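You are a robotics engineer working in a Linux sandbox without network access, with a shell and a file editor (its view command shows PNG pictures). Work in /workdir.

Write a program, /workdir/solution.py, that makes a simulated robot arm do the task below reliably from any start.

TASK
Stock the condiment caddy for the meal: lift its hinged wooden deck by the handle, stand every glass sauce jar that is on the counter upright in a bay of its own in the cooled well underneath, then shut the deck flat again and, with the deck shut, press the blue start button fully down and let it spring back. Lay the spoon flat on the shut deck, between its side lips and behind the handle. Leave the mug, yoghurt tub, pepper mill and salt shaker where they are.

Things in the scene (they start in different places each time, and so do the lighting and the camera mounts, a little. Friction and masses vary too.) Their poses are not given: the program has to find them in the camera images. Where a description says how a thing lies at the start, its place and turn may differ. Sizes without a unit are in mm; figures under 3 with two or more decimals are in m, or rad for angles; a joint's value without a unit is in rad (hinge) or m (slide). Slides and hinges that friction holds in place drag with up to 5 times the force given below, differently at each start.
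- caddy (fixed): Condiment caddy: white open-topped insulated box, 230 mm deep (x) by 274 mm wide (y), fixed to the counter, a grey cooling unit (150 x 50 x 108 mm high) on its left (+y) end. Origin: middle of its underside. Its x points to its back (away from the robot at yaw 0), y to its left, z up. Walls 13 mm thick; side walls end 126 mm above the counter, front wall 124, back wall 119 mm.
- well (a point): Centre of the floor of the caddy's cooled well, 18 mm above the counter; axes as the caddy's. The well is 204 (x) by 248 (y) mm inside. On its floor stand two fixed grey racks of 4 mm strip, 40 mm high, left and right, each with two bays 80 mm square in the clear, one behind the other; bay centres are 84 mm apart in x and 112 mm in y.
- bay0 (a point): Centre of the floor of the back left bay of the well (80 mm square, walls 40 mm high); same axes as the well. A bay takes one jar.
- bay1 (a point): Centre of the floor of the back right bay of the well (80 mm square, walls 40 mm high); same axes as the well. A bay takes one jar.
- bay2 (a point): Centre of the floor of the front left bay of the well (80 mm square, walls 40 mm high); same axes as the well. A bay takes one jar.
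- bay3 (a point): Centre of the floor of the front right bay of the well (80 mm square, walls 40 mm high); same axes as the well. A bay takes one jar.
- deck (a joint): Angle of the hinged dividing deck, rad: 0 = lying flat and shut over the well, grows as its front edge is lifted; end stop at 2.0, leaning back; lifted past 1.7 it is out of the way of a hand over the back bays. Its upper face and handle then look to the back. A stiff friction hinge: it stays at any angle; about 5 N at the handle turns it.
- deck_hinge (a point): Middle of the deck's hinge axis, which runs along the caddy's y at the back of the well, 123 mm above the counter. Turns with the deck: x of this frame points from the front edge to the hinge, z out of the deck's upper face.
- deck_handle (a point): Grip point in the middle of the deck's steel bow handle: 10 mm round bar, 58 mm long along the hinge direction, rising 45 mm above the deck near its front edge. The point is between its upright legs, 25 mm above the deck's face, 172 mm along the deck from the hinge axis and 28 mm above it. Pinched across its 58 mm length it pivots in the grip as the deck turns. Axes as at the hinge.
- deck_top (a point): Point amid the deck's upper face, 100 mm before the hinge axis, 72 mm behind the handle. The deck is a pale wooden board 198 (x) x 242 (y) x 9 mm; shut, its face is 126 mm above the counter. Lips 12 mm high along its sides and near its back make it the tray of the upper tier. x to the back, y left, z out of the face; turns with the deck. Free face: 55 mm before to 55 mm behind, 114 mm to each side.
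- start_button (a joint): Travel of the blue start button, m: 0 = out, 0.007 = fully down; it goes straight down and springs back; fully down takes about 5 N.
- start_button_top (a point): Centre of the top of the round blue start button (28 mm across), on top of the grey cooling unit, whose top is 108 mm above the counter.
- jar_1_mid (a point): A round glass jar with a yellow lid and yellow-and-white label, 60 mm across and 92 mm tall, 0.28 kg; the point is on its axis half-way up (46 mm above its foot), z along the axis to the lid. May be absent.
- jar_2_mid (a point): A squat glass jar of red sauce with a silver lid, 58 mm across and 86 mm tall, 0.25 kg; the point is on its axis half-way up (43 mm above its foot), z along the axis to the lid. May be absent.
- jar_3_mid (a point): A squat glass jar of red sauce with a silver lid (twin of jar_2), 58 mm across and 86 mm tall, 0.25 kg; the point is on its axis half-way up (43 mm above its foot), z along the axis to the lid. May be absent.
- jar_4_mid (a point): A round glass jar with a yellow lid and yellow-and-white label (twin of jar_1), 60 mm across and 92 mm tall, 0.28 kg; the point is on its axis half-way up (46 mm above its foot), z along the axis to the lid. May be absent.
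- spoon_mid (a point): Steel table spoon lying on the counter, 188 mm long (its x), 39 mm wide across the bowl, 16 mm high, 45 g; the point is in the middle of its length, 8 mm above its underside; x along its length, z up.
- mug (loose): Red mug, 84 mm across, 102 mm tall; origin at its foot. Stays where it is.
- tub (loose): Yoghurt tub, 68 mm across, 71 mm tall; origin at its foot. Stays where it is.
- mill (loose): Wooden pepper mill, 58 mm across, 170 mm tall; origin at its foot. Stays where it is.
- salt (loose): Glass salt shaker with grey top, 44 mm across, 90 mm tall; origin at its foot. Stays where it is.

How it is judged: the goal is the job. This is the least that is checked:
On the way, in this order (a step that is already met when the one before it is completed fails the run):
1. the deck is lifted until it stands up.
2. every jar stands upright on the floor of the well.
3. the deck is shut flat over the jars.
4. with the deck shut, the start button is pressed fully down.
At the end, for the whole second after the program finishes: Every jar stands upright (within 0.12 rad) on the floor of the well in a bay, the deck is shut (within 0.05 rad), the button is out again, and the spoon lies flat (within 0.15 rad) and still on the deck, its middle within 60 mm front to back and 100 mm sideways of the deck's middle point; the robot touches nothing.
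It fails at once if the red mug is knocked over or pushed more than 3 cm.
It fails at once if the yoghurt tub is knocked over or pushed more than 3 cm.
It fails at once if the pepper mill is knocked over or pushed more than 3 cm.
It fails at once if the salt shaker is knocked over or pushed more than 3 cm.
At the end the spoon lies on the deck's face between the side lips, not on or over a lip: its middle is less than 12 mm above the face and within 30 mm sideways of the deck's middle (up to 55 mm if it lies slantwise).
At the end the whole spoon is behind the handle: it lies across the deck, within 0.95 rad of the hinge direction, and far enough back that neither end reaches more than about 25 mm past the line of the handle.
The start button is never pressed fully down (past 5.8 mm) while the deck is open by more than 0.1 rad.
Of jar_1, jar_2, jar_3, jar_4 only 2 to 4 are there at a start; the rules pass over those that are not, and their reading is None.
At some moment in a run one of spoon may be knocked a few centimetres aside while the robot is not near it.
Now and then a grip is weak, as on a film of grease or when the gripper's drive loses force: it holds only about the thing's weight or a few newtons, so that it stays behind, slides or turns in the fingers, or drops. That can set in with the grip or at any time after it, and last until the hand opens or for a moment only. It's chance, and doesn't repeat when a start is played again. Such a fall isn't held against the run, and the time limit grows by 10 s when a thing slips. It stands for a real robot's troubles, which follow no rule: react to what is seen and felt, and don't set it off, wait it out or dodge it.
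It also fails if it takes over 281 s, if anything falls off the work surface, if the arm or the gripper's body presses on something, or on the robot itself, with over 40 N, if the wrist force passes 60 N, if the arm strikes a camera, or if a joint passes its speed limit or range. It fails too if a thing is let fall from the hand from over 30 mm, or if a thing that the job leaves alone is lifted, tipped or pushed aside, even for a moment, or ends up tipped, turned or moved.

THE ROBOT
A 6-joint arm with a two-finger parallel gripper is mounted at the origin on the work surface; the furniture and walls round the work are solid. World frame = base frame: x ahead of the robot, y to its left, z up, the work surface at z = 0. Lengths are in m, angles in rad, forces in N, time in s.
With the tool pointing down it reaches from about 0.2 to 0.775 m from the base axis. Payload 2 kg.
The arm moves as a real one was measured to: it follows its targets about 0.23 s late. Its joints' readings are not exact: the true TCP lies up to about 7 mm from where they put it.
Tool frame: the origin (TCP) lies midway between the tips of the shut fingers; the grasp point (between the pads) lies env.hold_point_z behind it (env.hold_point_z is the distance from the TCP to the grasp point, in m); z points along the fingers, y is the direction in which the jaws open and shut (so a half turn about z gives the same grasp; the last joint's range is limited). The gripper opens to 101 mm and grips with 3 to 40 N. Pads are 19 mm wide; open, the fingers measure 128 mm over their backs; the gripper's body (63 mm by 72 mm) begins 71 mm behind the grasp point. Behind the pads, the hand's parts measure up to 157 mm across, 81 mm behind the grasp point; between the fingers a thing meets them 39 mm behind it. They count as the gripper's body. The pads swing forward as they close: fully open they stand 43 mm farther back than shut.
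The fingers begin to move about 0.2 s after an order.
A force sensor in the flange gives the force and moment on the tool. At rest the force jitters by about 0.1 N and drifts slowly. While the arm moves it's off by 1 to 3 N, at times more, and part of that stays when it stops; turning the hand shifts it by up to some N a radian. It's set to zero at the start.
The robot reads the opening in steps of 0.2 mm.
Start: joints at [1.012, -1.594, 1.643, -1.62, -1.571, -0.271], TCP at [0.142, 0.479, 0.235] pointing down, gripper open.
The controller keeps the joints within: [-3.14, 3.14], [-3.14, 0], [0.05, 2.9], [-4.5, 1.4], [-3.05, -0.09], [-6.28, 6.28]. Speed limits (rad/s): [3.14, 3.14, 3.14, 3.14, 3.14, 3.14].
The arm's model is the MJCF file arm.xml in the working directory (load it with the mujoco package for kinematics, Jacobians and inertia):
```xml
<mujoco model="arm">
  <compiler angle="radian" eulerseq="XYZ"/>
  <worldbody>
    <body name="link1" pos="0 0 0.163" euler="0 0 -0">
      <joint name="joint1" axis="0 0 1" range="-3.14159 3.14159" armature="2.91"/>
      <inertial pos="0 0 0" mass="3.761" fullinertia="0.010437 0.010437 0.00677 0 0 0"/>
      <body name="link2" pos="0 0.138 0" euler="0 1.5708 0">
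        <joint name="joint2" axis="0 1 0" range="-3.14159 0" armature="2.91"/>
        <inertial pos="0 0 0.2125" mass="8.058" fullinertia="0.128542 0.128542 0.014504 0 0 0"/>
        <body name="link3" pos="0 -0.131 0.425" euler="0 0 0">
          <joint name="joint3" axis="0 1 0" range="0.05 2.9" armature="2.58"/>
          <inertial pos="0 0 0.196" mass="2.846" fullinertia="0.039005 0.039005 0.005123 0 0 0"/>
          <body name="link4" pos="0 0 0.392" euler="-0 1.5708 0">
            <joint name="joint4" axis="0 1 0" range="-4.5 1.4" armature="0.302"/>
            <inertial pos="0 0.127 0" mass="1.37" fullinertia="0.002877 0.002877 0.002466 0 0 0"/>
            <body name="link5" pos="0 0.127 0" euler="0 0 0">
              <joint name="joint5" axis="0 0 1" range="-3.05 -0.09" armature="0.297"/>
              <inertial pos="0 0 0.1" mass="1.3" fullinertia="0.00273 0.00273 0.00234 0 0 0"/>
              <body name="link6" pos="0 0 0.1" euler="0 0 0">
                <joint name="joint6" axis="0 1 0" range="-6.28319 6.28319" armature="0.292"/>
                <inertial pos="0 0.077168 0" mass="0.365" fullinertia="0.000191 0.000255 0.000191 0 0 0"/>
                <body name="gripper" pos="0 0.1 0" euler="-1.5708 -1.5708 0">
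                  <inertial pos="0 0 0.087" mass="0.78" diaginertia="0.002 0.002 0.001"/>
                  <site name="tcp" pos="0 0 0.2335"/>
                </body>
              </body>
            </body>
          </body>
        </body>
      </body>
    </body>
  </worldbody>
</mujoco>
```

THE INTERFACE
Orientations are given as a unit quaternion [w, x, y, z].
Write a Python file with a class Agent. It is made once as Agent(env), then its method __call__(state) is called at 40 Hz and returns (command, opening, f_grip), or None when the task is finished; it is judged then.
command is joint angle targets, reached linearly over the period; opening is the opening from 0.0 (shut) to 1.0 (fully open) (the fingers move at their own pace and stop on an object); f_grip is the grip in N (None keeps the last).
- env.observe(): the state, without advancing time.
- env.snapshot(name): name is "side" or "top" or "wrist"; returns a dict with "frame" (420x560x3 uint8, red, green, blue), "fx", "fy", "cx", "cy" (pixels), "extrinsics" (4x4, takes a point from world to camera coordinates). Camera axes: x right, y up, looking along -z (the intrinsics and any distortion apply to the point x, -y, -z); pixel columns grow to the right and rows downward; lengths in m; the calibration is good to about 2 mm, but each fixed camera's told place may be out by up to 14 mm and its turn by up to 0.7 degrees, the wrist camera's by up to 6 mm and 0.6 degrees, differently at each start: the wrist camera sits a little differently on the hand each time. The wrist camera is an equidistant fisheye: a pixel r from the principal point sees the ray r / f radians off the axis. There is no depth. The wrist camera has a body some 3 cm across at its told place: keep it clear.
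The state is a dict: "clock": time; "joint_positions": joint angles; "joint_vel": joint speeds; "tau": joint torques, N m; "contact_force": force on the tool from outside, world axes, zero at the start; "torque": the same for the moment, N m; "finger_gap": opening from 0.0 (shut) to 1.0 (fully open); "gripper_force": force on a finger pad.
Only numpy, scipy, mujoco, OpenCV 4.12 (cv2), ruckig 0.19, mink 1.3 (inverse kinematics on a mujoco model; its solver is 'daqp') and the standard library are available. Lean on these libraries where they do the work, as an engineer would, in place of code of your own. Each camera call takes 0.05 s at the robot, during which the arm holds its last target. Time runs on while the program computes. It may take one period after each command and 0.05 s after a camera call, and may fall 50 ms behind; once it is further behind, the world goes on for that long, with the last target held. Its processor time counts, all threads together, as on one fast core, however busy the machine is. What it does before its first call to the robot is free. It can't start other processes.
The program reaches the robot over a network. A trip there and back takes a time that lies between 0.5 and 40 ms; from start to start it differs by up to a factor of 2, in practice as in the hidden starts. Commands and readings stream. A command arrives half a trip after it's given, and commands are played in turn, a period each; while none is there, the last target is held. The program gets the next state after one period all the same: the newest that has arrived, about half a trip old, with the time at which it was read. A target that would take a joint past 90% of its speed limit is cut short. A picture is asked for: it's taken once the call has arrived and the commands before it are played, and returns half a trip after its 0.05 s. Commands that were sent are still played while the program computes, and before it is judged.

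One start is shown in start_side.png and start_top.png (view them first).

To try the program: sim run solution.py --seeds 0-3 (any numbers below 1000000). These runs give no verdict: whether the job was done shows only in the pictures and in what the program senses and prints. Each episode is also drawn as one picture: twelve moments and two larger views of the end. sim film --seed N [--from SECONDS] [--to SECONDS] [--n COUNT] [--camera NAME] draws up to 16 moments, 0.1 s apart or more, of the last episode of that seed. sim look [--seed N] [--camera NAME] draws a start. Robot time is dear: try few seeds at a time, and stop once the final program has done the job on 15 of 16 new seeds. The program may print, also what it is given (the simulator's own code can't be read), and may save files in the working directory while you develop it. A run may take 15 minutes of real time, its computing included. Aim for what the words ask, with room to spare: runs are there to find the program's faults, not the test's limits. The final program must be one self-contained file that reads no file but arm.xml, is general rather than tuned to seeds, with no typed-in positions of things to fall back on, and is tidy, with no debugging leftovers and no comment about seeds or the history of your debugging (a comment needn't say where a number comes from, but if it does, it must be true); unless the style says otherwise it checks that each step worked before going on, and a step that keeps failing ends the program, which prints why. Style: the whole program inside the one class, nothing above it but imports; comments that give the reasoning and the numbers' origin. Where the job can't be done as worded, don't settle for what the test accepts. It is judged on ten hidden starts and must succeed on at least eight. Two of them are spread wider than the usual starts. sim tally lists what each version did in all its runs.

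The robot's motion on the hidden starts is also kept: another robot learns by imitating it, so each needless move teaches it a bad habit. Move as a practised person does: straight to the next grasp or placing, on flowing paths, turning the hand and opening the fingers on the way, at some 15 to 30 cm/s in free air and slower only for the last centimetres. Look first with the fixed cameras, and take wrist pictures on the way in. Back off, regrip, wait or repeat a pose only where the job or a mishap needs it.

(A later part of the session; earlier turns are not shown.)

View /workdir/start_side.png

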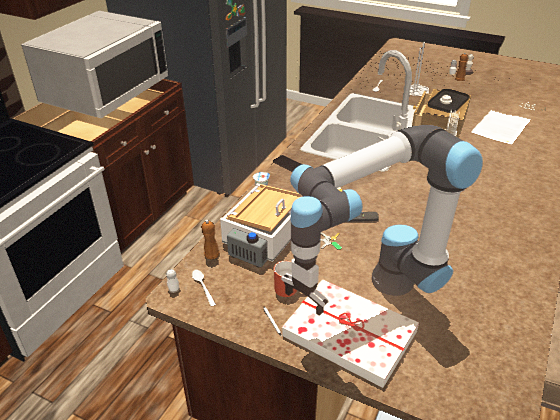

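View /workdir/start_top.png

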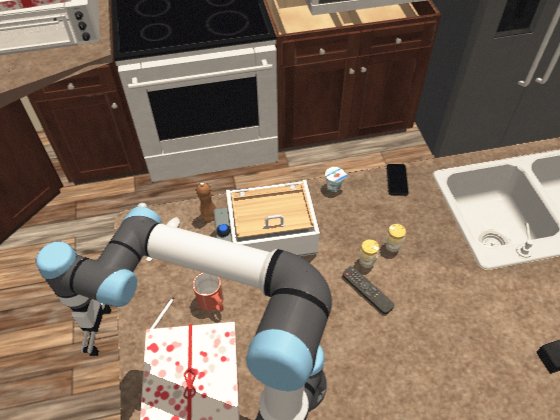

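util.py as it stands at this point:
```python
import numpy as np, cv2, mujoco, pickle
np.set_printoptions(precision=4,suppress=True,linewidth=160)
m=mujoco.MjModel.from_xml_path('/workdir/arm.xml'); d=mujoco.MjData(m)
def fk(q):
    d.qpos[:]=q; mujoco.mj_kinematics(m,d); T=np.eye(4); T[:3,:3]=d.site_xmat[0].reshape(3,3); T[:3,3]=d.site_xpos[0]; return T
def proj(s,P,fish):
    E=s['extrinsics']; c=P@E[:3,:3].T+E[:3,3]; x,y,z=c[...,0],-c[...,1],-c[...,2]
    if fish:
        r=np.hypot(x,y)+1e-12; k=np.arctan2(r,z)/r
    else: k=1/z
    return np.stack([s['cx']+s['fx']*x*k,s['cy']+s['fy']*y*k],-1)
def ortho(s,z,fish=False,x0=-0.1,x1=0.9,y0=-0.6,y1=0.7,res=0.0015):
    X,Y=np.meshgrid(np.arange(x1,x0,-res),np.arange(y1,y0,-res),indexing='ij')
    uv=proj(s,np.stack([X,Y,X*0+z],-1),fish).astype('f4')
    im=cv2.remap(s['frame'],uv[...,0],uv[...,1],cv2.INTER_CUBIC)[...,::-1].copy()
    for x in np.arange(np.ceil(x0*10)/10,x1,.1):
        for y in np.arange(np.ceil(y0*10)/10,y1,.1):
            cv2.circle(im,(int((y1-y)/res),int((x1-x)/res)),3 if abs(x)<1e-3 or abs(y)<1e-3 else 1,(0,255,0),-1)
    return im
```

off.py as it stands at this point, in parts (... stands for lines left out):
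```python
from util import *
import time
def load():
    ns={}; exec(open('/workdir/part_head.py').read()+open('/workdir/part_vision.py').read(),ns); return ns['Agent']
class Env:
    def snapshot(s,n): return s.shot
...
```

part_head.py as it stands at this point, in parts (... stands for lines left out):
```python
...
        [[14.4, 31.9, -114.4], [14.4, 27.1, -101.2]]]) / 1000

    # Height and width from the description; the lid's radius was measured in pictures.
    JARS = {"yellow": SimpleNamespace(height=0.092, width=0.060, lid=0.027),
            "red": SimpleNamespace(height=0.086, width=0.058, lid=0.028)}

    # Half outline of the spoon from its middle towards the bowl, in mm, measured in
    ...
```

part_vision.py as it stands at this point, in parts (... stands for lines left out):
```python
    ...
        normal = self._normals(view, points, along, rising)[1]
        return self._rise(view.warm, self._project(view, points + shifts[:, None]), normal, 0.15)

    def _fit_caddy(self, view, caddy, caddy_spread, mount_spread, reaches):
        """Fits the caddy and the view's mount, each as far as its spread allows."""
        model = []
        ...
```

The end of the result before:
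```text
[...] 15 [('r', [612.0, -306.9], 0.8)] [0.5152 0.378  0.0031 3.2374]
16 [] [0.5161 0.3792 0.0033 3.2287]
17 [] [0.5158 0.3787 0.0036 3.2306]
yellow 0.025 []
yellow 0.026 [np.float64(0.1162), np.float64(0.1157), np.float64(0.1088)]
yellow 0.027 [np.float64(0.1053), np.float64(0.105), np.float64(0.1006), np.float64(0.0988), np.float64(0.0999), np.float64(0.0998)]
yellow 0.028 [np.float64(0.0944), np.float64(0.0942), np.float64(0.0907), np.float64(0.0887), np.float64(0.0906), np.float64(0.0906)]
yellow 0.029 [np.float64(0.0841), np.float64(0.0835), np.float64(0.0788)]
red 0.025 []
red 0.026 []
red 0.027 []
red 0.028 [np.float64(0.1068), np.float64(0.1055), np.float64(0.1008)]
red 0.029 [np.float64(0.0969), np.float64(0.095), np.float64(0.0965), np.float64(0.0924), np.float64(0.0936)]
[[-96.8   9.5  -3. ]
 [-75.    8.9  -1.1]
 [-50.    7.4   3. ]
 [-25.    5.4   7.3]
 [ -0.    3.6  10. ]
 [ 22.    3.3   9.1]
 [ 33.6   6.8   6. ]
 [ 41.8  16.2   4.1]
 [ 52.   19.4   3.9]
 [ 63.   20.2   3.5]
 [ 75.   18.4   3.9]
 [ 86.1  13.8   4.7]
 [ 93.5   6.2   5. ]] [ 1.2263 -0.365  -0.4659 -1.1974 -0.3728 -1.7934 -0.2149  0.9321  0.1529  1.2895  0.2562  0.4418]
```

```bash
cd /workdir; python - <<'E'
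s=open('part_head.py').read()
i=s.index('    SPOON = '); s=s[:i]+'''    SPOON = np.array([[-94, 8, 2], [-75, 8, 3], [-50, 6.8, 7], [-25, 5, 11], [0, 3.4, 14], [22, 3.2, 13],
                      [33, 6.8, 10], [42, 15.8, 8], [52, 19, 8], [63, 19.8, 8], [75, 18, 8], [86, 13.5, 9],
                      [93, 6, 9]]) / 1000

'''
s=s.replace('lid=0.027)','lid=0.0275)').replace('lid=0.028)','lid=0.0295)')
open('part_head.py','w').write(s)
E
cat >> part_vision.py <<'E'

    def _spot_bystanders(self, views):
        """Mug, tub, mill and salt as rows of x, y, radius, height.

        Each is where its colour lies along an upright axis in most of the views.
        """
        things = [(0.042, 0.102, (0.01, 0.035), lambda p: (p.red - p.yellow - 0.25) / 0.3),
                  (0.034, 0.071, (0.04, 0.07), lambda p: (-p.warm - p.red - 0.55) / 0.15),
                  (0.029, 0.170, (0.01, 0.07, 0.13),
                   lambda p: np.minimum(p.yellow - 0.08, p.red - 0.06) / 0.12),
                  (0.022, 0.090, (0.01, 0.04, 0.07), lambda p: -p.warm / 0.2 * (p.light > -0.5))]
        step, plans, found = 0.006, {}, []
        for height in sorted({h for thing in things for h in thing[2]}):
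            plans[height] = [self._plan_view(view, height, step) for view in views]
            yield
        local = self._to_caddy(plans[0.01][0].points)
        free = (np.abs(local[..., 0]) > 0.125) | (np.abs(local[..., 1] - 0.025) > 0.172)
        for radius, height, levels, likeness in things:
            images = [np.clip(likeness(plan), 0, 1) for level in levels for plan in plans[level]]
            score = self._spot_filter(np.mean(images, axis=0), step, 0.7 * radius, radius + 0.012)
            for i, j in self._peaks(score * free, 0.1, 1, 1):
                found.append([*plans[0.01][0].points[i, j, :2], radius, height])
            yield
        return np.reshape(found, (-1, 4))
E
cat > part_motion.py <<'E'
    def __init__(self, env):
        cv2.setNumThreads(1)
        self.env = env
        self.arm = mink.Configuration(mujoco.MjModel.from_xml_path("arm.xml"))
        self.sensed = mink.Configuration(self.arm.model)
        self.ik_task = mink.FrameTask("tcp", "site", position_cost=1.0, orientation_cost=0.3)
        self.log_table = np.log(np.arange(256, dtype=np.float32) + 8)   # the 8 calms noise in the dark
        self.mount = {name: np.zeros(6) for name in ("top", "side", "wrist")}
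        self.state = None
        self.forces = deque(maxlen=3)
        self.base, self.strokes, self.pace = None, [], 1.0
        self.gap, self.grip = self.STROKE, 20.0
        self.caddy, self.jars, self.bystanders = None, [], np.zeros((0, 4))
        self.job = self._job()

    def __call__(self, state):
        self.state = state
        self.forces.append(state["contact_force"])
        if self.base is None:
            self.arm.update(state["joint_positions"])
            place, turn = self._tool()
            self.base = np.r_[place, np.arctan2(turn[1, 0], turn[0, 0]), 0.0]
        try:
            next(self.job)
        except StopIteration:
            return None
        except RuntimeError as reason:
            print("Stopped:", reason)
            return None
        for stroke in list(self.strokes):
            stroke.time += self.DT * self.pace
            if stroke.time >= stroke.profile.duration:
                self.base = self.base + stroke.shape(1.0)
                self.strokes = [other for other in self.strokes if other is not stroke]
        return self._joints(self._pose()), self.gap / self.STROKE, self.grip

    # ------------------------------------------------------------------ moving and feeling

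    @staticmethod
    def _turn(pose):
        """The tool's rotation matrix; a positive pitch swings the fingers to the camera's side."""
        return Rotation.from_euler("ZXY", np.stack(np.broadcast_arrays(pose[..., 3], np.pi, pose[..., 4]), -1)).as_matrix()

    def _joints(self, pose):
        self.ik_task.set_target(mink.SE3.from_rotation_and_translation(mink.SO3.from_matrix(self._turn(pose)), pose[:3]))
        for _ in range(2):
            speed = mink.solve_ik(self.arm, [self.ik_task], self.DT, "daqp", damping=1e-5)
            self.arm.integrate_inplace(speed, self.DT)
        return self.arm.q

    def _tool(self):
        """Place and rotation of the TCP as the joints read."""
        self.sensed.update(self.state["joint_positions"])
        frame = self.sensed.get_transform_frame_to_world("tcp", "site")
        return frame.translation(), frame.rotation().as_matrix()

    def _force(self):
        return np.mean(self.forces, axis=0)

    def _width(self):
        return self.state["finger_gap"] * self.STROKE

    def _retreat(self, gap):
        """How far the fingertips stand behind the TCP at an opening."""
        sine = self.LINK_REST + gap / 2 / self.LINK
        return self.LINK * (np.sqrt(1 - self.LINK_REST ** 2) - np.sqrt(1 - sine ** 2))

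    @staticmethod
    def _progress(stroke):
        return stroke.profile.at_time(min(stroke.time, stroke.profile.duration))[0][0]

    def _pose(self):
        return self.base + sum(stroke.shape(self._progress(stroke)) for stroke in self.strokes)

    def _goal(self):
        return self.base + sum(stroke.shape(1.0) for stroke in self.strokes)

    def _stroke(self, shape, length, speed):
        """Starts a jerk-limited stroke; shape(s) is its displacement for s from 0 to 1."""
        length = max(length, 1e-4)
        limits, profile = ruckig.InputParameter(1), ruckig.Trajectory(1)
        limits.current_position, limits.target_position = [0.0], [1.0]
        limits.max_velocity, limits.max_acceleration, limits.max_jerk = [speed / length], [1.0 / length], [7.0 / length]
        ruckig.Ruckig(1).calculate(limits, profile)
        self.strokes.append(SimpleNamespace(shape=shape, profile=profile, time=0.0))
        return self.strokes[-1]

    def _go(self, xy=None, z=None, yaw=None, pitch=None, speed=SPEED):
        """Lays a straight stroke over those under way, so that they end at the given values."""
        goal = self._goal()
        wanted = (*(goal[:2] if xy is None else xy[:2]), z, yaw, pitch)
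        change = np.array([0.0 if w is None else w - g for w, g in zip(wanted, goal)])
        # Turning counts as travel: 1.7 rad/s at full speed, and half that in pitch.
        length = max(np.linalg.norm(change[:3]), 0.16 * abs(change[3]), 0.32 * abs(change[4]))
        return self._stroke(lambda s: s * change, length, speed)

    def _wait(self, seconds):
        for _ in range(round(seconds / self.DT)):
            yield

    def _until(self, stroke, left=0.0):
        """Waits until a stroke has at most `left` seconds to run."""
        while stroke.profile.duration - stroke.time > left and any(s is stroke for s in self.strokes):
            yield

    def _above(self, z):
        while self._pose()[2] < z and self.strokes:
            yield

    def _over_goal(self, distance, turn=0.25):
        """Waits until the hand is sent to within a level distance and a turn of its goal."""
        while True:
            left = self._goal() - self._pose()
            if np.hypot(*left[:2]) <= distance and np.abs(left[3:]).max() <= turn:
                return
            yield

    def _brake(self):
        """Slows to rest along the path and drops what was left of it."""
        for self.pace in np.linspace(0.85, 0, 7):
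            yield
        self.base, self.strokes, self.pace = self._pose(), [], 1.0

    def _hold_here(self):
        """Drops the strokes and takes back the height by which the targets ran ahead of the arm."""
        self.base, self.strokes = self._pose(), []
        self.base[2] = self._tool()[0][2]

    def _feel_down(self, lowest, limit, rest=None):
        """Ends the descent under way at a creep; returns the height at which it was stopped, or None."""
        rest = self._force() if rest is None else rest
        creep, spare = None, self.LAG + 0.1
        while spare > 0:
            if self._force()[2] - rest[2] > limit:
                self._hold_here()
                return self.base[2]
            if creep is None and self._pose()[2] - self._goal()[2] < 0.004:
                creep = self._go(z=lowest, speed=self.CREEP)
            if not self.strokes:
                spare -= self.DT
            yield
        return None

    def _close(self, grip):
        """Closes the fingers and returns the width at which they come to rest."""
        self.gap, self.grip = 0.0, grip
        widths, start = deque(maxlen=3), self.state["clock"]
        while self.state["clock"] - start < 2.0:
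            widths.append(self._width())
            if self.state["clock"] - start > 0.4 and len(widths) == 3 and np.ptp(widths) < 0.0003:
                break
            yield
        return self._width()

    def _release(self, gap):
        """Opens the fingers; returns as they leave the thing, since the arm lags by as much."""
        self.gap, start, held = gap, self.state["clock"], self._width()
        while self._width() < min(held + 0.002, gap - 0.001) and self.state["clock"] - start < 1.0:
            yield

    # ------------------------------------------------------------------ room for the hand

    def _clearance(self, pose, gap, others=()):
        """Least level distance from the hand to whatever stands as high as it, at a pose."""
        back, half = self._retreat(gap), gap / 2
        corners = np.array([(0.010, half + 0.0135, -back),            # pads
                            (0.014, half + 0.028, -back - 0.030),     # knuckles
                            (0.032, 0.036, -0.086)])                  # body
        signs = np.array([(a, b, 1) for a in (-1, 0, 1) for b in (-1, 0, 1)])
        hand = np.vstack([(corners[:, None] * signs).reshape(-1, 3), self.camera + 0.02 * (signs * (1, 1, 0) + (0, 0, 1))])
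        points = hand @ self._turn(pose).T + pose[:3] - (0, 0, self.caddy[2])
        posts = np.vstack([self.bystanders, *([*j.at, 0.03, self.JARS[j.kind].height] for j in others)])
        away = np.linalg.norm(points[:, None, :2] - posts[:, :2], axis=2) - posts[:, 2]
        room = np.where(points[:, 2:] < posts[:, 3] + 0.008, away, np.inf).min(initial=np.inf)
        # Box, cooling unit and raised deck: centre, half sizes, height.
        blocks = [(0, 0, 0.115, 0.137, self.RIM), (-0.02, 0.162, 0.075, 0.025, self.BUTTON[2])]
        if self.caddy[4] > 1:
            blocks.append((0.12, 0, 0.035, 0.121, 0.32))
        local = self._to_caddy(points)
        for x, y, half_x, half_y, height in blocks:
            away = np.hypot(*np.maximum(np.abs(local[:, :2] - (x, y)) - (half_x, half_y), 0).T)
            room = min(room, away[points[:, 2] < height + 0.008].min(initial=np.inf))
        return room

E
cat > part_job.py <<'E'
    # ------------------------------------------------------------------ the job

    def _job(self):
        yield from self._find_caddy()
        yield from self._retry("lift the deck", self._lift_deck)
        while self.jars:
            yield from self._retry("stand a jar in its bay", self._stow_jar)
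        yield from self._retry("shut the deck", self._shut_deck)
        yield from self._retry("press the button", self._press_button)
        yield from self._retry("lay the spoon on the deck", self._lay_spoon)

    def _retry(self, aim, step):
        """Runs a step until it reports no trouble, four times at most."""
        for _ in range(4):
            trouble = yield from step()
            if trouble is None:
                return
            print(f"Could not {aim}: {trouble}.")
        raise RuntimeError(f"four tries to {aim} failed")

    def _facing(self):
        """The hand's yaw with its jaws along the hinge and its camera towards the robot."""
        return self.caddy[3] + np.pi

    def _find_caddy(self):
        """Sees the caddy from above, sets off for its handle, and sees it closely on the way."""
        top, side, wrist = (self._look(name) for name in ("top", "side", "wrist"))
        place, turn = self._tool()
        self.camera = (wrist.eye - place) @ turn
        rough = yield from self._search_caddy(top, self._spot_caddy(top), 0.012, 0.004, np.arange(0, 0.61, 0.1))
        self.caddy, _, met = yield from self._fit_caddy(top, rough, (0.02, 0.02, 0, 0.1, 0.1), (0, 0), (3, 2))
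        if met < 0.4:
            raise RuntimeError("the caddy is not to be seen")
        handle = self._handle_pose(self.caddy[4])
        way = self._go(handle, max(handle[2] + 0.1, 0.235), self._facing())
        calibrated = yield from self._calibrate_wrist(wrist)
        self.jars = yield from self._spot_jars(top, 0.0)
        yield from self._until(way, 0.3)
        wrist = self._look("wrist")
        if not calibrated and not (yield from self._calibrate_wrist(wrist)):
            raise RuntimeError("the wrist camera does not see the fingers")
        # The fixed cameras' told poses put things out by up to 35 mm, and the deck's angle by 0.1.
        rough = yield from self._search_caddy(wrist, self.caddy, 0.04, 0.004, self.caddy[4] + np.array([-0.05, 0.05]))
        caddy, _, met = yield from self._fit_caddy(wrist, rough, (0.01, 0.01, 0.005, 0.05, 0.1), (0, 0), (8, 4, 2))
        if met < 0.4:
            raise RuntimeError("the wrist camera does not find the caddy")
        for jar in self.jars:
            jar.at = jar.at + caddy[:2] - self.caddy[:2]
        self.caddy, self.first_views = caddy, (top, side)

    def _align_fixed(self):
        """Corrects the fixed cameras by the caddy, then places the things to keep clear of."""
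        for view in self.first_views:
            seen = yield from self._search_caddy(view, self.caddy, 0.04, 0.004, self.caddy[4:])
            self.mount[view.name] = np.r_[view.rot @ (seen[:3] - self.caddy[:3]), 0, 0, 0]
            _, self.mount[view.name], _ = yield from self._fit_caddy(view, self.caddy, np.zeros(5), (0.008, 0.005), (3, 2))

    # ------------------------------------------------------------------ deck

    def _handle_pose(self, angle):
        """The hand's pose when it pinches the handle with the deck at an angle."""
        turns, origins = self._frames(np.r_[self.caddy[:4], angle])
        ahead = self.env.hold_point_z + self._retreat(self.HANDLE_WIDTH)
        return np.r_[origins[1] + turns[1] @ self.HANDLE - (0, 0, ahead), self._facing(), 0.0]

    def _swing_deck(self, end):
        """Leads the pinched handle round the hinge; returns whether it stayed in the fingers.

        The hand gives way to forces that do not turn the deck. The deck's angle is kept up
        to date for as long as the handle is felt.
        """
        start, rest = self.caddy[4], self._force()
        first = self._handle_pose(start)
        swing = self._stroke(lambda s: self._handle_pose(start + s * (end - start)) - first,
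                             0.175 * abs(end - start), 0.18)
        while self.strokes:
            if self._width() < self.HANDLE_WIDTH - 0.008:
                yield from self._brake()
                return False
            arm = self._to_caddy(self._tool()[0] + (0, 0, self.env.hold_point_z + self._retreat(self.HANDLE_WIDTH))) - self.HINGE
            self.caddy[4] = np.arctan2(arm[2], -arm[0]) - np.arctan2(self.HANDLE[2], -self.HANDLE[0])
            tangent = self._frames(self.caddy)[0][0] @ (arm[2], 0, -arm[0]) / np.hypot(arm[0], arm[2])
            force = self._force() - rest
            self.base[:3] += 0.0002 * self.DT * (force - tangent * (force @ tangent))
            yield
        self.caddy[4] = end
        return True

    def _lift_deck(self):
        handle = self._handle_pose(self.caddy[4])
        self.gap = 0.084
        self._go(handle, yaw=handle[3])
        self._go(z=handle[2], speed=0.15)
        yield from self._wait(0.2)
        self.caddy, _, met = yield from self._fit_caddy(self._look("wrist"), self.caddy, (0.005, 0.005, 0.005, 0.02, 0.05), (0, 0), (4, 2))
        handle = self._handle_pose(self.caddy[4])
        self._go(handle, handle[2], handle[3])
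        yield from self._align_fixed()
        while self.strokes:
            yield
        views = [self.first_views[0], self._look("top"), self._look("side")]
        width = yield from self._close(40.0)
        if abs(width - self.HANDLE_WIDTH) > 0.006:
            raise RuntimeError(f"handle {width}")
        if not (yield from self._swing_deck(self.DECK_UP)):
            raise RuntimeError("slipped")
        yield from self._wait(0.1)
        self.top_grip = self._goal()
        self.gap = self.STROKE
        self.bystanders = yield from self._spot_bystanders(views)
        while self._width() < 0.075:
            yield
        self._look("side"); self._look("top")
        yield from self._until(self._go(z=self.top_grip[2] + 0.035), 0.2)
        return None

    def _shut_deck(self):
        self.gap = self.STROKE
        self._go(z=self.top_grip[2] + 0.035)
        yield from self._above(0.17)
        self._look("wrist")
        yield from self._above(self.top_grip[2] - 0.02)
        self._go(self.top_grip, yaw=self.top_grip[3])
        yield from self._over_goal(0.008)
        yield from self._until(self._go(z=self.top_grip[2]), 0.2)
        self._look("side"); self._look("top")
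        width = yield from self._close(40.0)
        if abs(width - self.HANDLE_WIDTH) > 0.006:
            raise RuntimeError(f"handle {width}")
        if not (yield from self._swing_deck(0.04)):
            raise RuntimeError("slipped")
        yield from self._wait(0.1)
        yield from self._feel_down(self._handle_pose(-0.04)[2], 8.0)
        self.caddy[4] = 0.0
        self.gap = 0.078
        self.spoon_views = [self._look("side"), self._look("top")]
        yield from self._release(0.078)
        self._go(z=0.2)
        yield from self._above(0.165)
        self._go(self._to_world(self.BUTTON))
        yield from self._above(0.19)
        self.gap = 0.0
        yield from self._wait(0.1)
        caddy, _, met = yield from self._fit_caddy(self._look("wrist"), self.caddy, (0.003, 0.003, 0.003, 0.01, 0.1), (0, 0), (5, 2))
        self.caddy = caddy
        return None

    def _press_button(self):
        button = self._to_world(self.BUTTON)
        self.gap = 0.0
        self._go(button)
        yield from self._over_goal(0.02)
        self._go(z=button[2] + 0.002)
        height = yield from self._feel_down(button[2] - 0.016, 9.0)
        yield from self._wait(0.1)
        self._go(z=0.19)
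        if height is None or abs(height - (button[2] - 0.007)) > 0.006:
            yield from self._above(0.15)
            return "its stop was not felt where it should be"
        return None

    # ------------------------------------------------------------------ jars

    def _jar_grasp(self, jar):
        """Pose, opening and clearance of the roomiest grasp that needs little turning."""
        kind = self.JARS[jar.kind]
        # The lid then stands 35 mm behind the TCP: the pads span lid and shoulder, and the
        # knuckles stay above the well's walls.
        z = self.caddy[2] + kind.height - 0.035
        others = [other for other in self.jars if other is not jar]
        gap, options = kind.width + 0.022, []
        for turn in np.arange(-1.6, 1.61, 0.2):
            pose = np.r_[jar.at, z, self._facing() + turn, 0.0]
            room = self._clearance(pose, gap, others)
            options.append((min(room, 0.02) - 0.003 * abs(turn), pose))
        merit, pose = max(options, key=lambda option: option[0])
        return pose, gap, merit

    def _stow_jar(self):
        # Nearest to the caddy first, so that none is carried over the others, unless it is hemmed in.
        jar = max(self.jars, key=lambda j: self._jar_grasp(j)[2] - 0.03 * np.linalg.norm(j.at - self.caddy[:2]))
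        kind = self.JARS[jar.kind]
        grasp, gap, _ = self._jar_grasp(jar)
        yield from self._travel(grasp, 0.18)
        self.gap = gap
        yield from self._over_goal(0.02)
        self._go(z=grasp[2], speed=0.2)
        yield from self._wait(0.2)
        view = self._look("wrist")
        top, met = yield from self._fit_lid(view, jar.kind, np.r_[jar.at, self.caddy[2] + kind.height], (14, 5, 2))
        if met < 0.6:
            raise RuntimeError("lid")
        self._go(top)
        while self.strokes:
            yield
        self._look("wrist")
        width = yield from self._close(25.0)
        if abs(width - kind.width) > 0.008:
            raise RuntimeError(f"jar {width}")
        self._look("wrist")
        bay = self._to_world(np.r_[self.BAYS[self.filled], self.FLOOR])
        hang = grasp[2] - self.caddy[2]
        self._go(z=self.caddy[2] + self.RIM + hang + 0.035)
        yield from self._above(grasp[2] + 0.08)
        yield from self._travel(np.r_[bay, self._facing(), 0], None)
        yield from self._over_goal(0.03)
        self._go(z=bay[2] + hang + 0.006, speed=0.18)
        self._look("wrist")
        yield from self._wait(0.3)
        height = yield from self._feel_down(bay[2] + hang - 0.008, 5.0)
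        self.gap = width + 0.012
        self._look("wrist")
        yield from self._release(width + 0.012)
        self.jars = [j for j in self.jars if j is not jar]
        self.filled += 1
        self._go(z=0.18)
        yield from self._above(0.14)
        self._look("wrist")
        return None

    filled = 0

    def _travel(self, pose, z):
        """Sets off for a place, passing in front of the raised deck where that is in the way."""
        here, there = (self._to_caddy(np.r_[p[:2], 0]) for p in (self._goal(), pose))
        line = here + np.linspace(0, 1, 30)[:, None] * (there - here)
        if self.caddy[4] > 1 and np.any((line[:, 0] > 0.05) & (np.abs(line[:, 1]) < 0.19)):
            outer = max(here, there, key=lambda p: abs(p[1]))
            self._go(self._to_world(np.array([0.03, np.sign(outer[1]) * max(abs(outer[1]) * 0.9, 0.2), 0])), yaw=self._facing())
            yield from self._over_goal(0.04)
        self._go(pose, z, pose[3])

    # ------------------------------------------------------------------ spoon

    def _spoon_grasp(self, spoon):
        """The grasp on the spoon's neck with room for hand and camera, and its offset from the middle."""
        options = []
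        for flip in (0, np.pi):
            yaw = (spoon[3] + flip) % (2 * np.pi)
            for offset in (0.005, -0.01, 0.018, -0.025, -0.04):
                # The neck arches 11 mm above the counter, so the tips need not touch down.
                place = spoon[:3] + (offset * np.cos(spoon[3]), offset * np.sin(spoon[3]), 0.004)
                pose = np.r_[place, yaw, 0.0]
                merit = min(self._clearance(pose, 0.024), 0.02) - 0.1 * abs(offset - 0.005) - 0.002 * abs(yaw - self._goal()[3])
                options.append((merit, pose, offset * np.cos(flip)))
        return max(options, key=lambda option: option[0])[1:]

    def _lay_spoon(self):
        level = self.caddy[2]
        for view in self.spoon_views:
            spoon = yield from self._spot_spoon(view, level)
            if spoon is not None:
                break
        else:
            raise RuntimeError("spoon")
        yield from self._above(0.15)
        self.gap = 0.024
        grasp, _ = self._spoon_grasp(spoon)
        way = self._go(grasp, yaw=grasp[3])
        yield from self._until(way, 0.3)
        spoon = yield from self._spot_spoon(self._look("wrist"), level, spoon[:2], (0.17, 0.17))
        grasp, offset = self._spoon_grasp(spoon)
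        self._go(grasp, yaw=grasp[3])
        yield from self._over_goal(0.015, 0.1)
        self._go(z=grasp[2] + 0.004, speed=0.2)
        yield from self._wait(0.4)
        spoon = yield from self._spot_spoon(self._look("wrist"), level, spoon[:2], (0.13, 0.13))
        if spoon is not None:
            grasp, offset = self._spoon_grasp(spoon)
            self._go(grasp, yaw=grasp[3])
        height = yield from self._feel_down(grasp[2], 5.0)
        if height is not None:
            self._go(z=height + 0.004)
        width = yield from self._close(20.0)
        self._look("wrist")
        hang = self._goal()[2] - level
        self._go(z=0.205)
        yield from self._above(0.14)
        yaw = min((self._facing() + side * np.pi / 2 for side in (-1, 1)), key=lambda a: abs(a - grasp[3]))
        spot = self._to_world(np.r_[self.HINGE[0] - 0.095, 0, self.RIM]) + offset * np.array([np.cos(yaw), np.sin(yaw), 0])
        self._go(spot, yaw=yaw)
        yield from self._over_goal(0.015, 0.1)
        self._go(z=spot[2] + hang + 0.005, speed=0.15)
        self._look("wrist")
        yield from self._wait(0.2)
        yield from self._feel_down(spot[2] + hang - 0.004, 3.0)
        yield from self._release(0.024)
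        yield from self._until(self._go(z=0.21))
        yield from self._wait(0.1)
        spoon = yield from self._spot_spoon(self._look("wrist"), spot[2], spot[:2], (0.15, 0.15))
        print(spoon, self._to_caddy(spoon[:3]))
        return None

E
cat > dev_tail.py <<'E'


import pickle as _pk, os as _os, time as _tm, traceback as _tb
_Base = Agent
class Agent(_Base):
    def __init__(s, env):
        s.shots=[]; s.log=[]; s.ev=[]; s.name=str(_tm.time_ns())[5:14]
        class E:
            hold_point_z=env.hold_point_z
            def observe(_): return env.observe()
            def snapshot(_,n):
                x=env.snapshot(n); s.shots.append(dict(x,name=n,t=s.state['clock'],where=s.where(),width=s._width(),caddy=None if s.caddy is None else s.caddy.copy(),mount={k:v.copy() for k,v in s.mount.items()})); return x
        super().__init__(E())
        for n in [n for n in dir(_Base) if n in ('_fit_caddy _close _feel_down _spot_spoon _spot_bystanders _swing_deck _calibrate_wrist _spot_jars _lift_deck _stow_jar _shut_deck _press_button _lay_spoon _see_deck _see_lid _spot_fallen _check_bay _right_jar').split()]:
            def wrap(f,n=n):
                def g(*a,**k):
                    r=yield from f(*a,**k); s.ev.append((s.state['clock'],n,getattr(a[0],'name','') if a else '',r)); return r
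                return g
            setattr(s,n,wrap(getattr(s,n)))
    def where(s):
        import sys
        f=sys._getframe(3); return f'{f.f_code.co_name}:{f.f_lineno}'
    def __call__(s,st):
        t=_tm.process_time()
        try: r=super().__call__(st)
        except Exception: _tb.print_exc(); print(_tb.format_exc()); r=None
        if r is not None: s.log.append(dict(st,cmd=np.array(r[0]),op=r[1],pose=s._pose(),cpu=_tm.process_time()-t))
        if r is None or (np.linalg.norm(st['contact_force'])>45 and not getattr(s,'dumped',0)):
            s.dumped=1; _pk.dump((s.shots,s.log,s.ev),open(f'/workdir/data/run{s.name}.pkl','wb')); print('log',s.name)
        return r
E
cat > build.sh <<'E'
cd /workdir; cat part_head.py part_motion.py part_job.py part_vision.py > solution.py; cat solution.py dev_tail.py > dev.py
E
cat > rep.py <<'E'
from util import *
import sys,glob,os
def load(n=None):
    f=f'data/run{n}.pkl' if n else max(glob.glob('data/run*.pkl'),key=os.path.getmtime); return pickle.load(open(f,'rb'))
def plot(L,out,t0=0,t1=1e9):
    L=[l for l in L if t0<=l['clock']<=t1]; t=np.array([l['clock'] for l in L]); X=np.array([fk(l['joint_positions'])[:3,3] for l in L]); F=np.array([l['contact_force'] for l in L])
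    v=np.linalg.norm(np.gradient(X,t,axis=0),axis=1)
    rows=[('force',F.T),('z cmd/act',[X[:,2],[l['pose'][2] for l in L]]),('speed',[v]),('gap',[[l['finger_gap']*101 for l in L],[l['gripper_force'] for l in L]])]
    im=np.full((200*len(rows),1900,3),255,'u1'); px=((t-t[0])/(t[-1]-t[0])*1830+60)
    for k,(n,ys) in enumerate(rows):
        ys=np.array(ys,float); lo,hi=ys.min(),ys.max()+1e-9
        for s in range(int(t[0])+1,int(t[-1])+1):
            x=int(np.interp(s,t,px)); cv2.line(im,(x,k*200),(x,k*200+200),(230,230,230)); cv2.putText(im,str(s),(x,k*200+198),0,.35,(0,0,0))
        for g in np.linspace(lo,hi,5): y=int(k*200+185-(g-lo)/(hi-lo)*175); cv2.putText(im,f'{g:.3g}',(0,y+3),0,.4,(0,0,0)); cv2.line(im,(60,y),(1900,y),(235,235,235))
        for y,c in zip(ys,[(0,0,255),(0,160,0),(255,0,0)]): cv2.polylines(im,[np.c_[px,k*200+185-(y-lo)/(hi-lo)*175].astype('i4')],False,c,1,cv2.LINE_AA)
        cv2.putText(im,n,(70,k*200+15),0,.5,(0,0,0))
    cv2.imwrite(out,im)
def sheet(S,out,cols=4,k=.8):
    ims=[]
    for s in S:
        im=cv2.resize(s['frame'][...,::-1],None,fx=k,fy=k,interpolation=cv2.INTER_AREA); cv2.putText(im,f"{s['t']:.1f} {s['where']}",(3,14),0,.5,(0,255,0)); ims.append(im)
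    ims+=[ims[0]*0]*(-len(ims)%cols); cv2.imwrite(out,np.vstack([np.hstack(ims[i:i+cols]) for i in range(0,len(ims),cols)]))
if __name__=='__main__':
    S,L,E=load(sys.argv[1] if len(sys.argv)>1 else None)
    for e in E: print(f'{e[0]:.2f}',e[1],e[2],str(e[3] if e[1]!='_fit_caddy' else (e[3][0],round(float(e[3][2]),2))).replace('np.float64','').replace('namespace','').replace('array',''))
    print('cpu',np.sort([l['cpu'] for l in L])[-8:])
    plot(L,'p.png'); sheet([s for s in S if s['name']=='wrist'],'m.png',5,.68)
E
sh build.sh; time sim run dev.py --seeds 0; python rep.py
```

```text
seed 0: ran (49.08 s, 0.05 s of it while the program computed)
  peaks (forces smoothed over 0.04 s; joint_speed as a share of its limit): {'wrist_N': 55.7, 'joint_speed': 0.47}
  printed:
    Traceback (most recent call last):
      File "/workdir/dev.py", line 983, in __call__
        try: r=super().__call__(st)
               ~~~~~~~~~~~~~~~~^^^^
      File "/workdir/dev.py", line 100, in __call__
        next(self.job)
        ~~~~^^^^^^^^^^
      File "/workdir/dev.py", line 270, in _job
        yield from self._retry("lay the spoon on the deck", self._lay_spoon)
      File "/workdir/dev.py", line 275, in _retry
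        trouble = yield from step()
                  ^^^^^^^^^^^^^^^^^
      File "/workdir/dev.py", line 975, in g
        r=yield from f(*a,**k); s.ev.append((s.state['clock'],n,getattr(a[0],'name','') if a else '',r)); return r
          ^^^^^^^^^^^^^^^^^^^^
      File "/workdir/dev.py", line 551, in _lay_spoon
        print(spoon, self._to_caddy(spoon[:3]))
                                    ~~~~~^^^^
    TypeError: 'NoneType' object is not subscriptable
    log 193198302
    Traceback (most recent call last):
      File "/workdir/dev.py", line 983, in __call__
        try: r=super().__call__(st)
               ~~~~~~~~~~~~~~~~^^^^
      File "/workdir/dev.py", line 100, in __call__
        next(self.job)
        ~~~~^^^^^^^^^^
      File "/workdir/dev.py", line 270, in _job
        yield from self._retry("lay the spoon on the deck", self._lay_spoon)
      File "/workdir/dev.py", line 275, in _retry
        trouble = yield from step()
                  ^^^^^^^^^^^^^^^^^
      File "/workdir/dev.py", line 975, in g
        r=yield from f(*a,**k); s.ev.append((s.state['clock'],n,getattr(a[0],'name','') if a else '',r)); return r
          ^^^^^^^^^^^^^^^^^^^^
      File "/workdir/dev.py", line 551, in _lay_spoon
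        print(spoon, self._to_caddy(spoon[:3]))
                                    ~~~~~^^^^
    TypeError: 'NoneType' object is not subscriptable
    
    log 193198302
seed 0 drawn, picture: /workdir/pics/film_4_0.png
1 run
0.44 _fit_caddy top (([ 0.5424, -0.0248,  0.    , -0.1517,  0.1492]), 0.8)
0.49 _calibrate_wrist wrist True
0.67 _spot_jars top [(kind='yellow', at=([ 0.3947, -0.2397]), met=(0.925)), (kind='red', at=([ 0.5337, -0.4487]), met=(0.8)), (kind='red', at=([ 0.3751, -0.3827]), met=(0.95))]
2.97 _fit_caddy wrist (([ 0.54  , -0.0203,  0.0034, -0.1488,  0.1366]), 0.72)
3.29 _fit_caddy wrist (([ 0.5396, -0.0204,  0.0032, -0.151 ,  0.    ]), 0.88)
3.37 _fit_caddy top (([ 0.5396, -0.0204,  0.0032, -0.151 ,  0.1363]), 0.8)
3.44 _fit_caddy side (([ 0.5396, -0.0204,  0.0032, -0.151 ,  0.1363]), 0.84)
4.70 _close  0.05668725198412698
6.62 _swing_deck  True
6.95 _spot_bystanders  [[ 0.294  0.27   0.042  0.102]
 [ 0.69  -0.288  0.034  0.071]
 [ 0.678  0.294  0.029  0.17 ]
 [ 0.654  0.408  0.022  0.09 ]]
7.63 _lift_deck  None
11.10 _close  0.055444791666666667
14.04 _feel_down  0.08243550048446205
14.82 _stow_jar  None
17.90 _close  0.05777440476190478
21.57 _feel_down  0.07283604317611622
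22.38 _stow_jar  None
25.60 _close  0.05761909722222223
29.79 _feel_down  0.07178459120017408
30.60 _stow_jar  None
33.39 _close  0.05622132936507937
35.42 _swing_deck  True
35.99 _feel_down  0.13117187458796783
37.12 _fit_caddy wrist (([ 0.5402, -0.0202,  0.004 , -0.1507, -0.005 ]), 0.65)
37.12 _shut_deck  None
38.74 _feel_down  0.12760161533656753
38.84 _press_button  None
38.94 _spot_spoon side [0.4268 0.3532 0.0041 2.4744]
40.29 _spot_spoon wrist [0.4283 0.3551 0.0043 2.4645]
40.88 _spot_spoon wrist [0.4282 0.3557 0.0045 2.4658]
41.95 _feel_down  0.010789412514650043
42.50 _close  0.014132986111111112
46.47 _feel_down  None
47.73 _spot_spoon wrist None
cpu [0.0095 0.0096 0.01   0.0105 0.0115 0.0133 0.0145 0.0682]

real	1m4.176s
user	0m0.019s
sys	0m0.009s
```

View /workdir/pics/film_4_0.png

View /workdir/p.png

View /workdir/m.png

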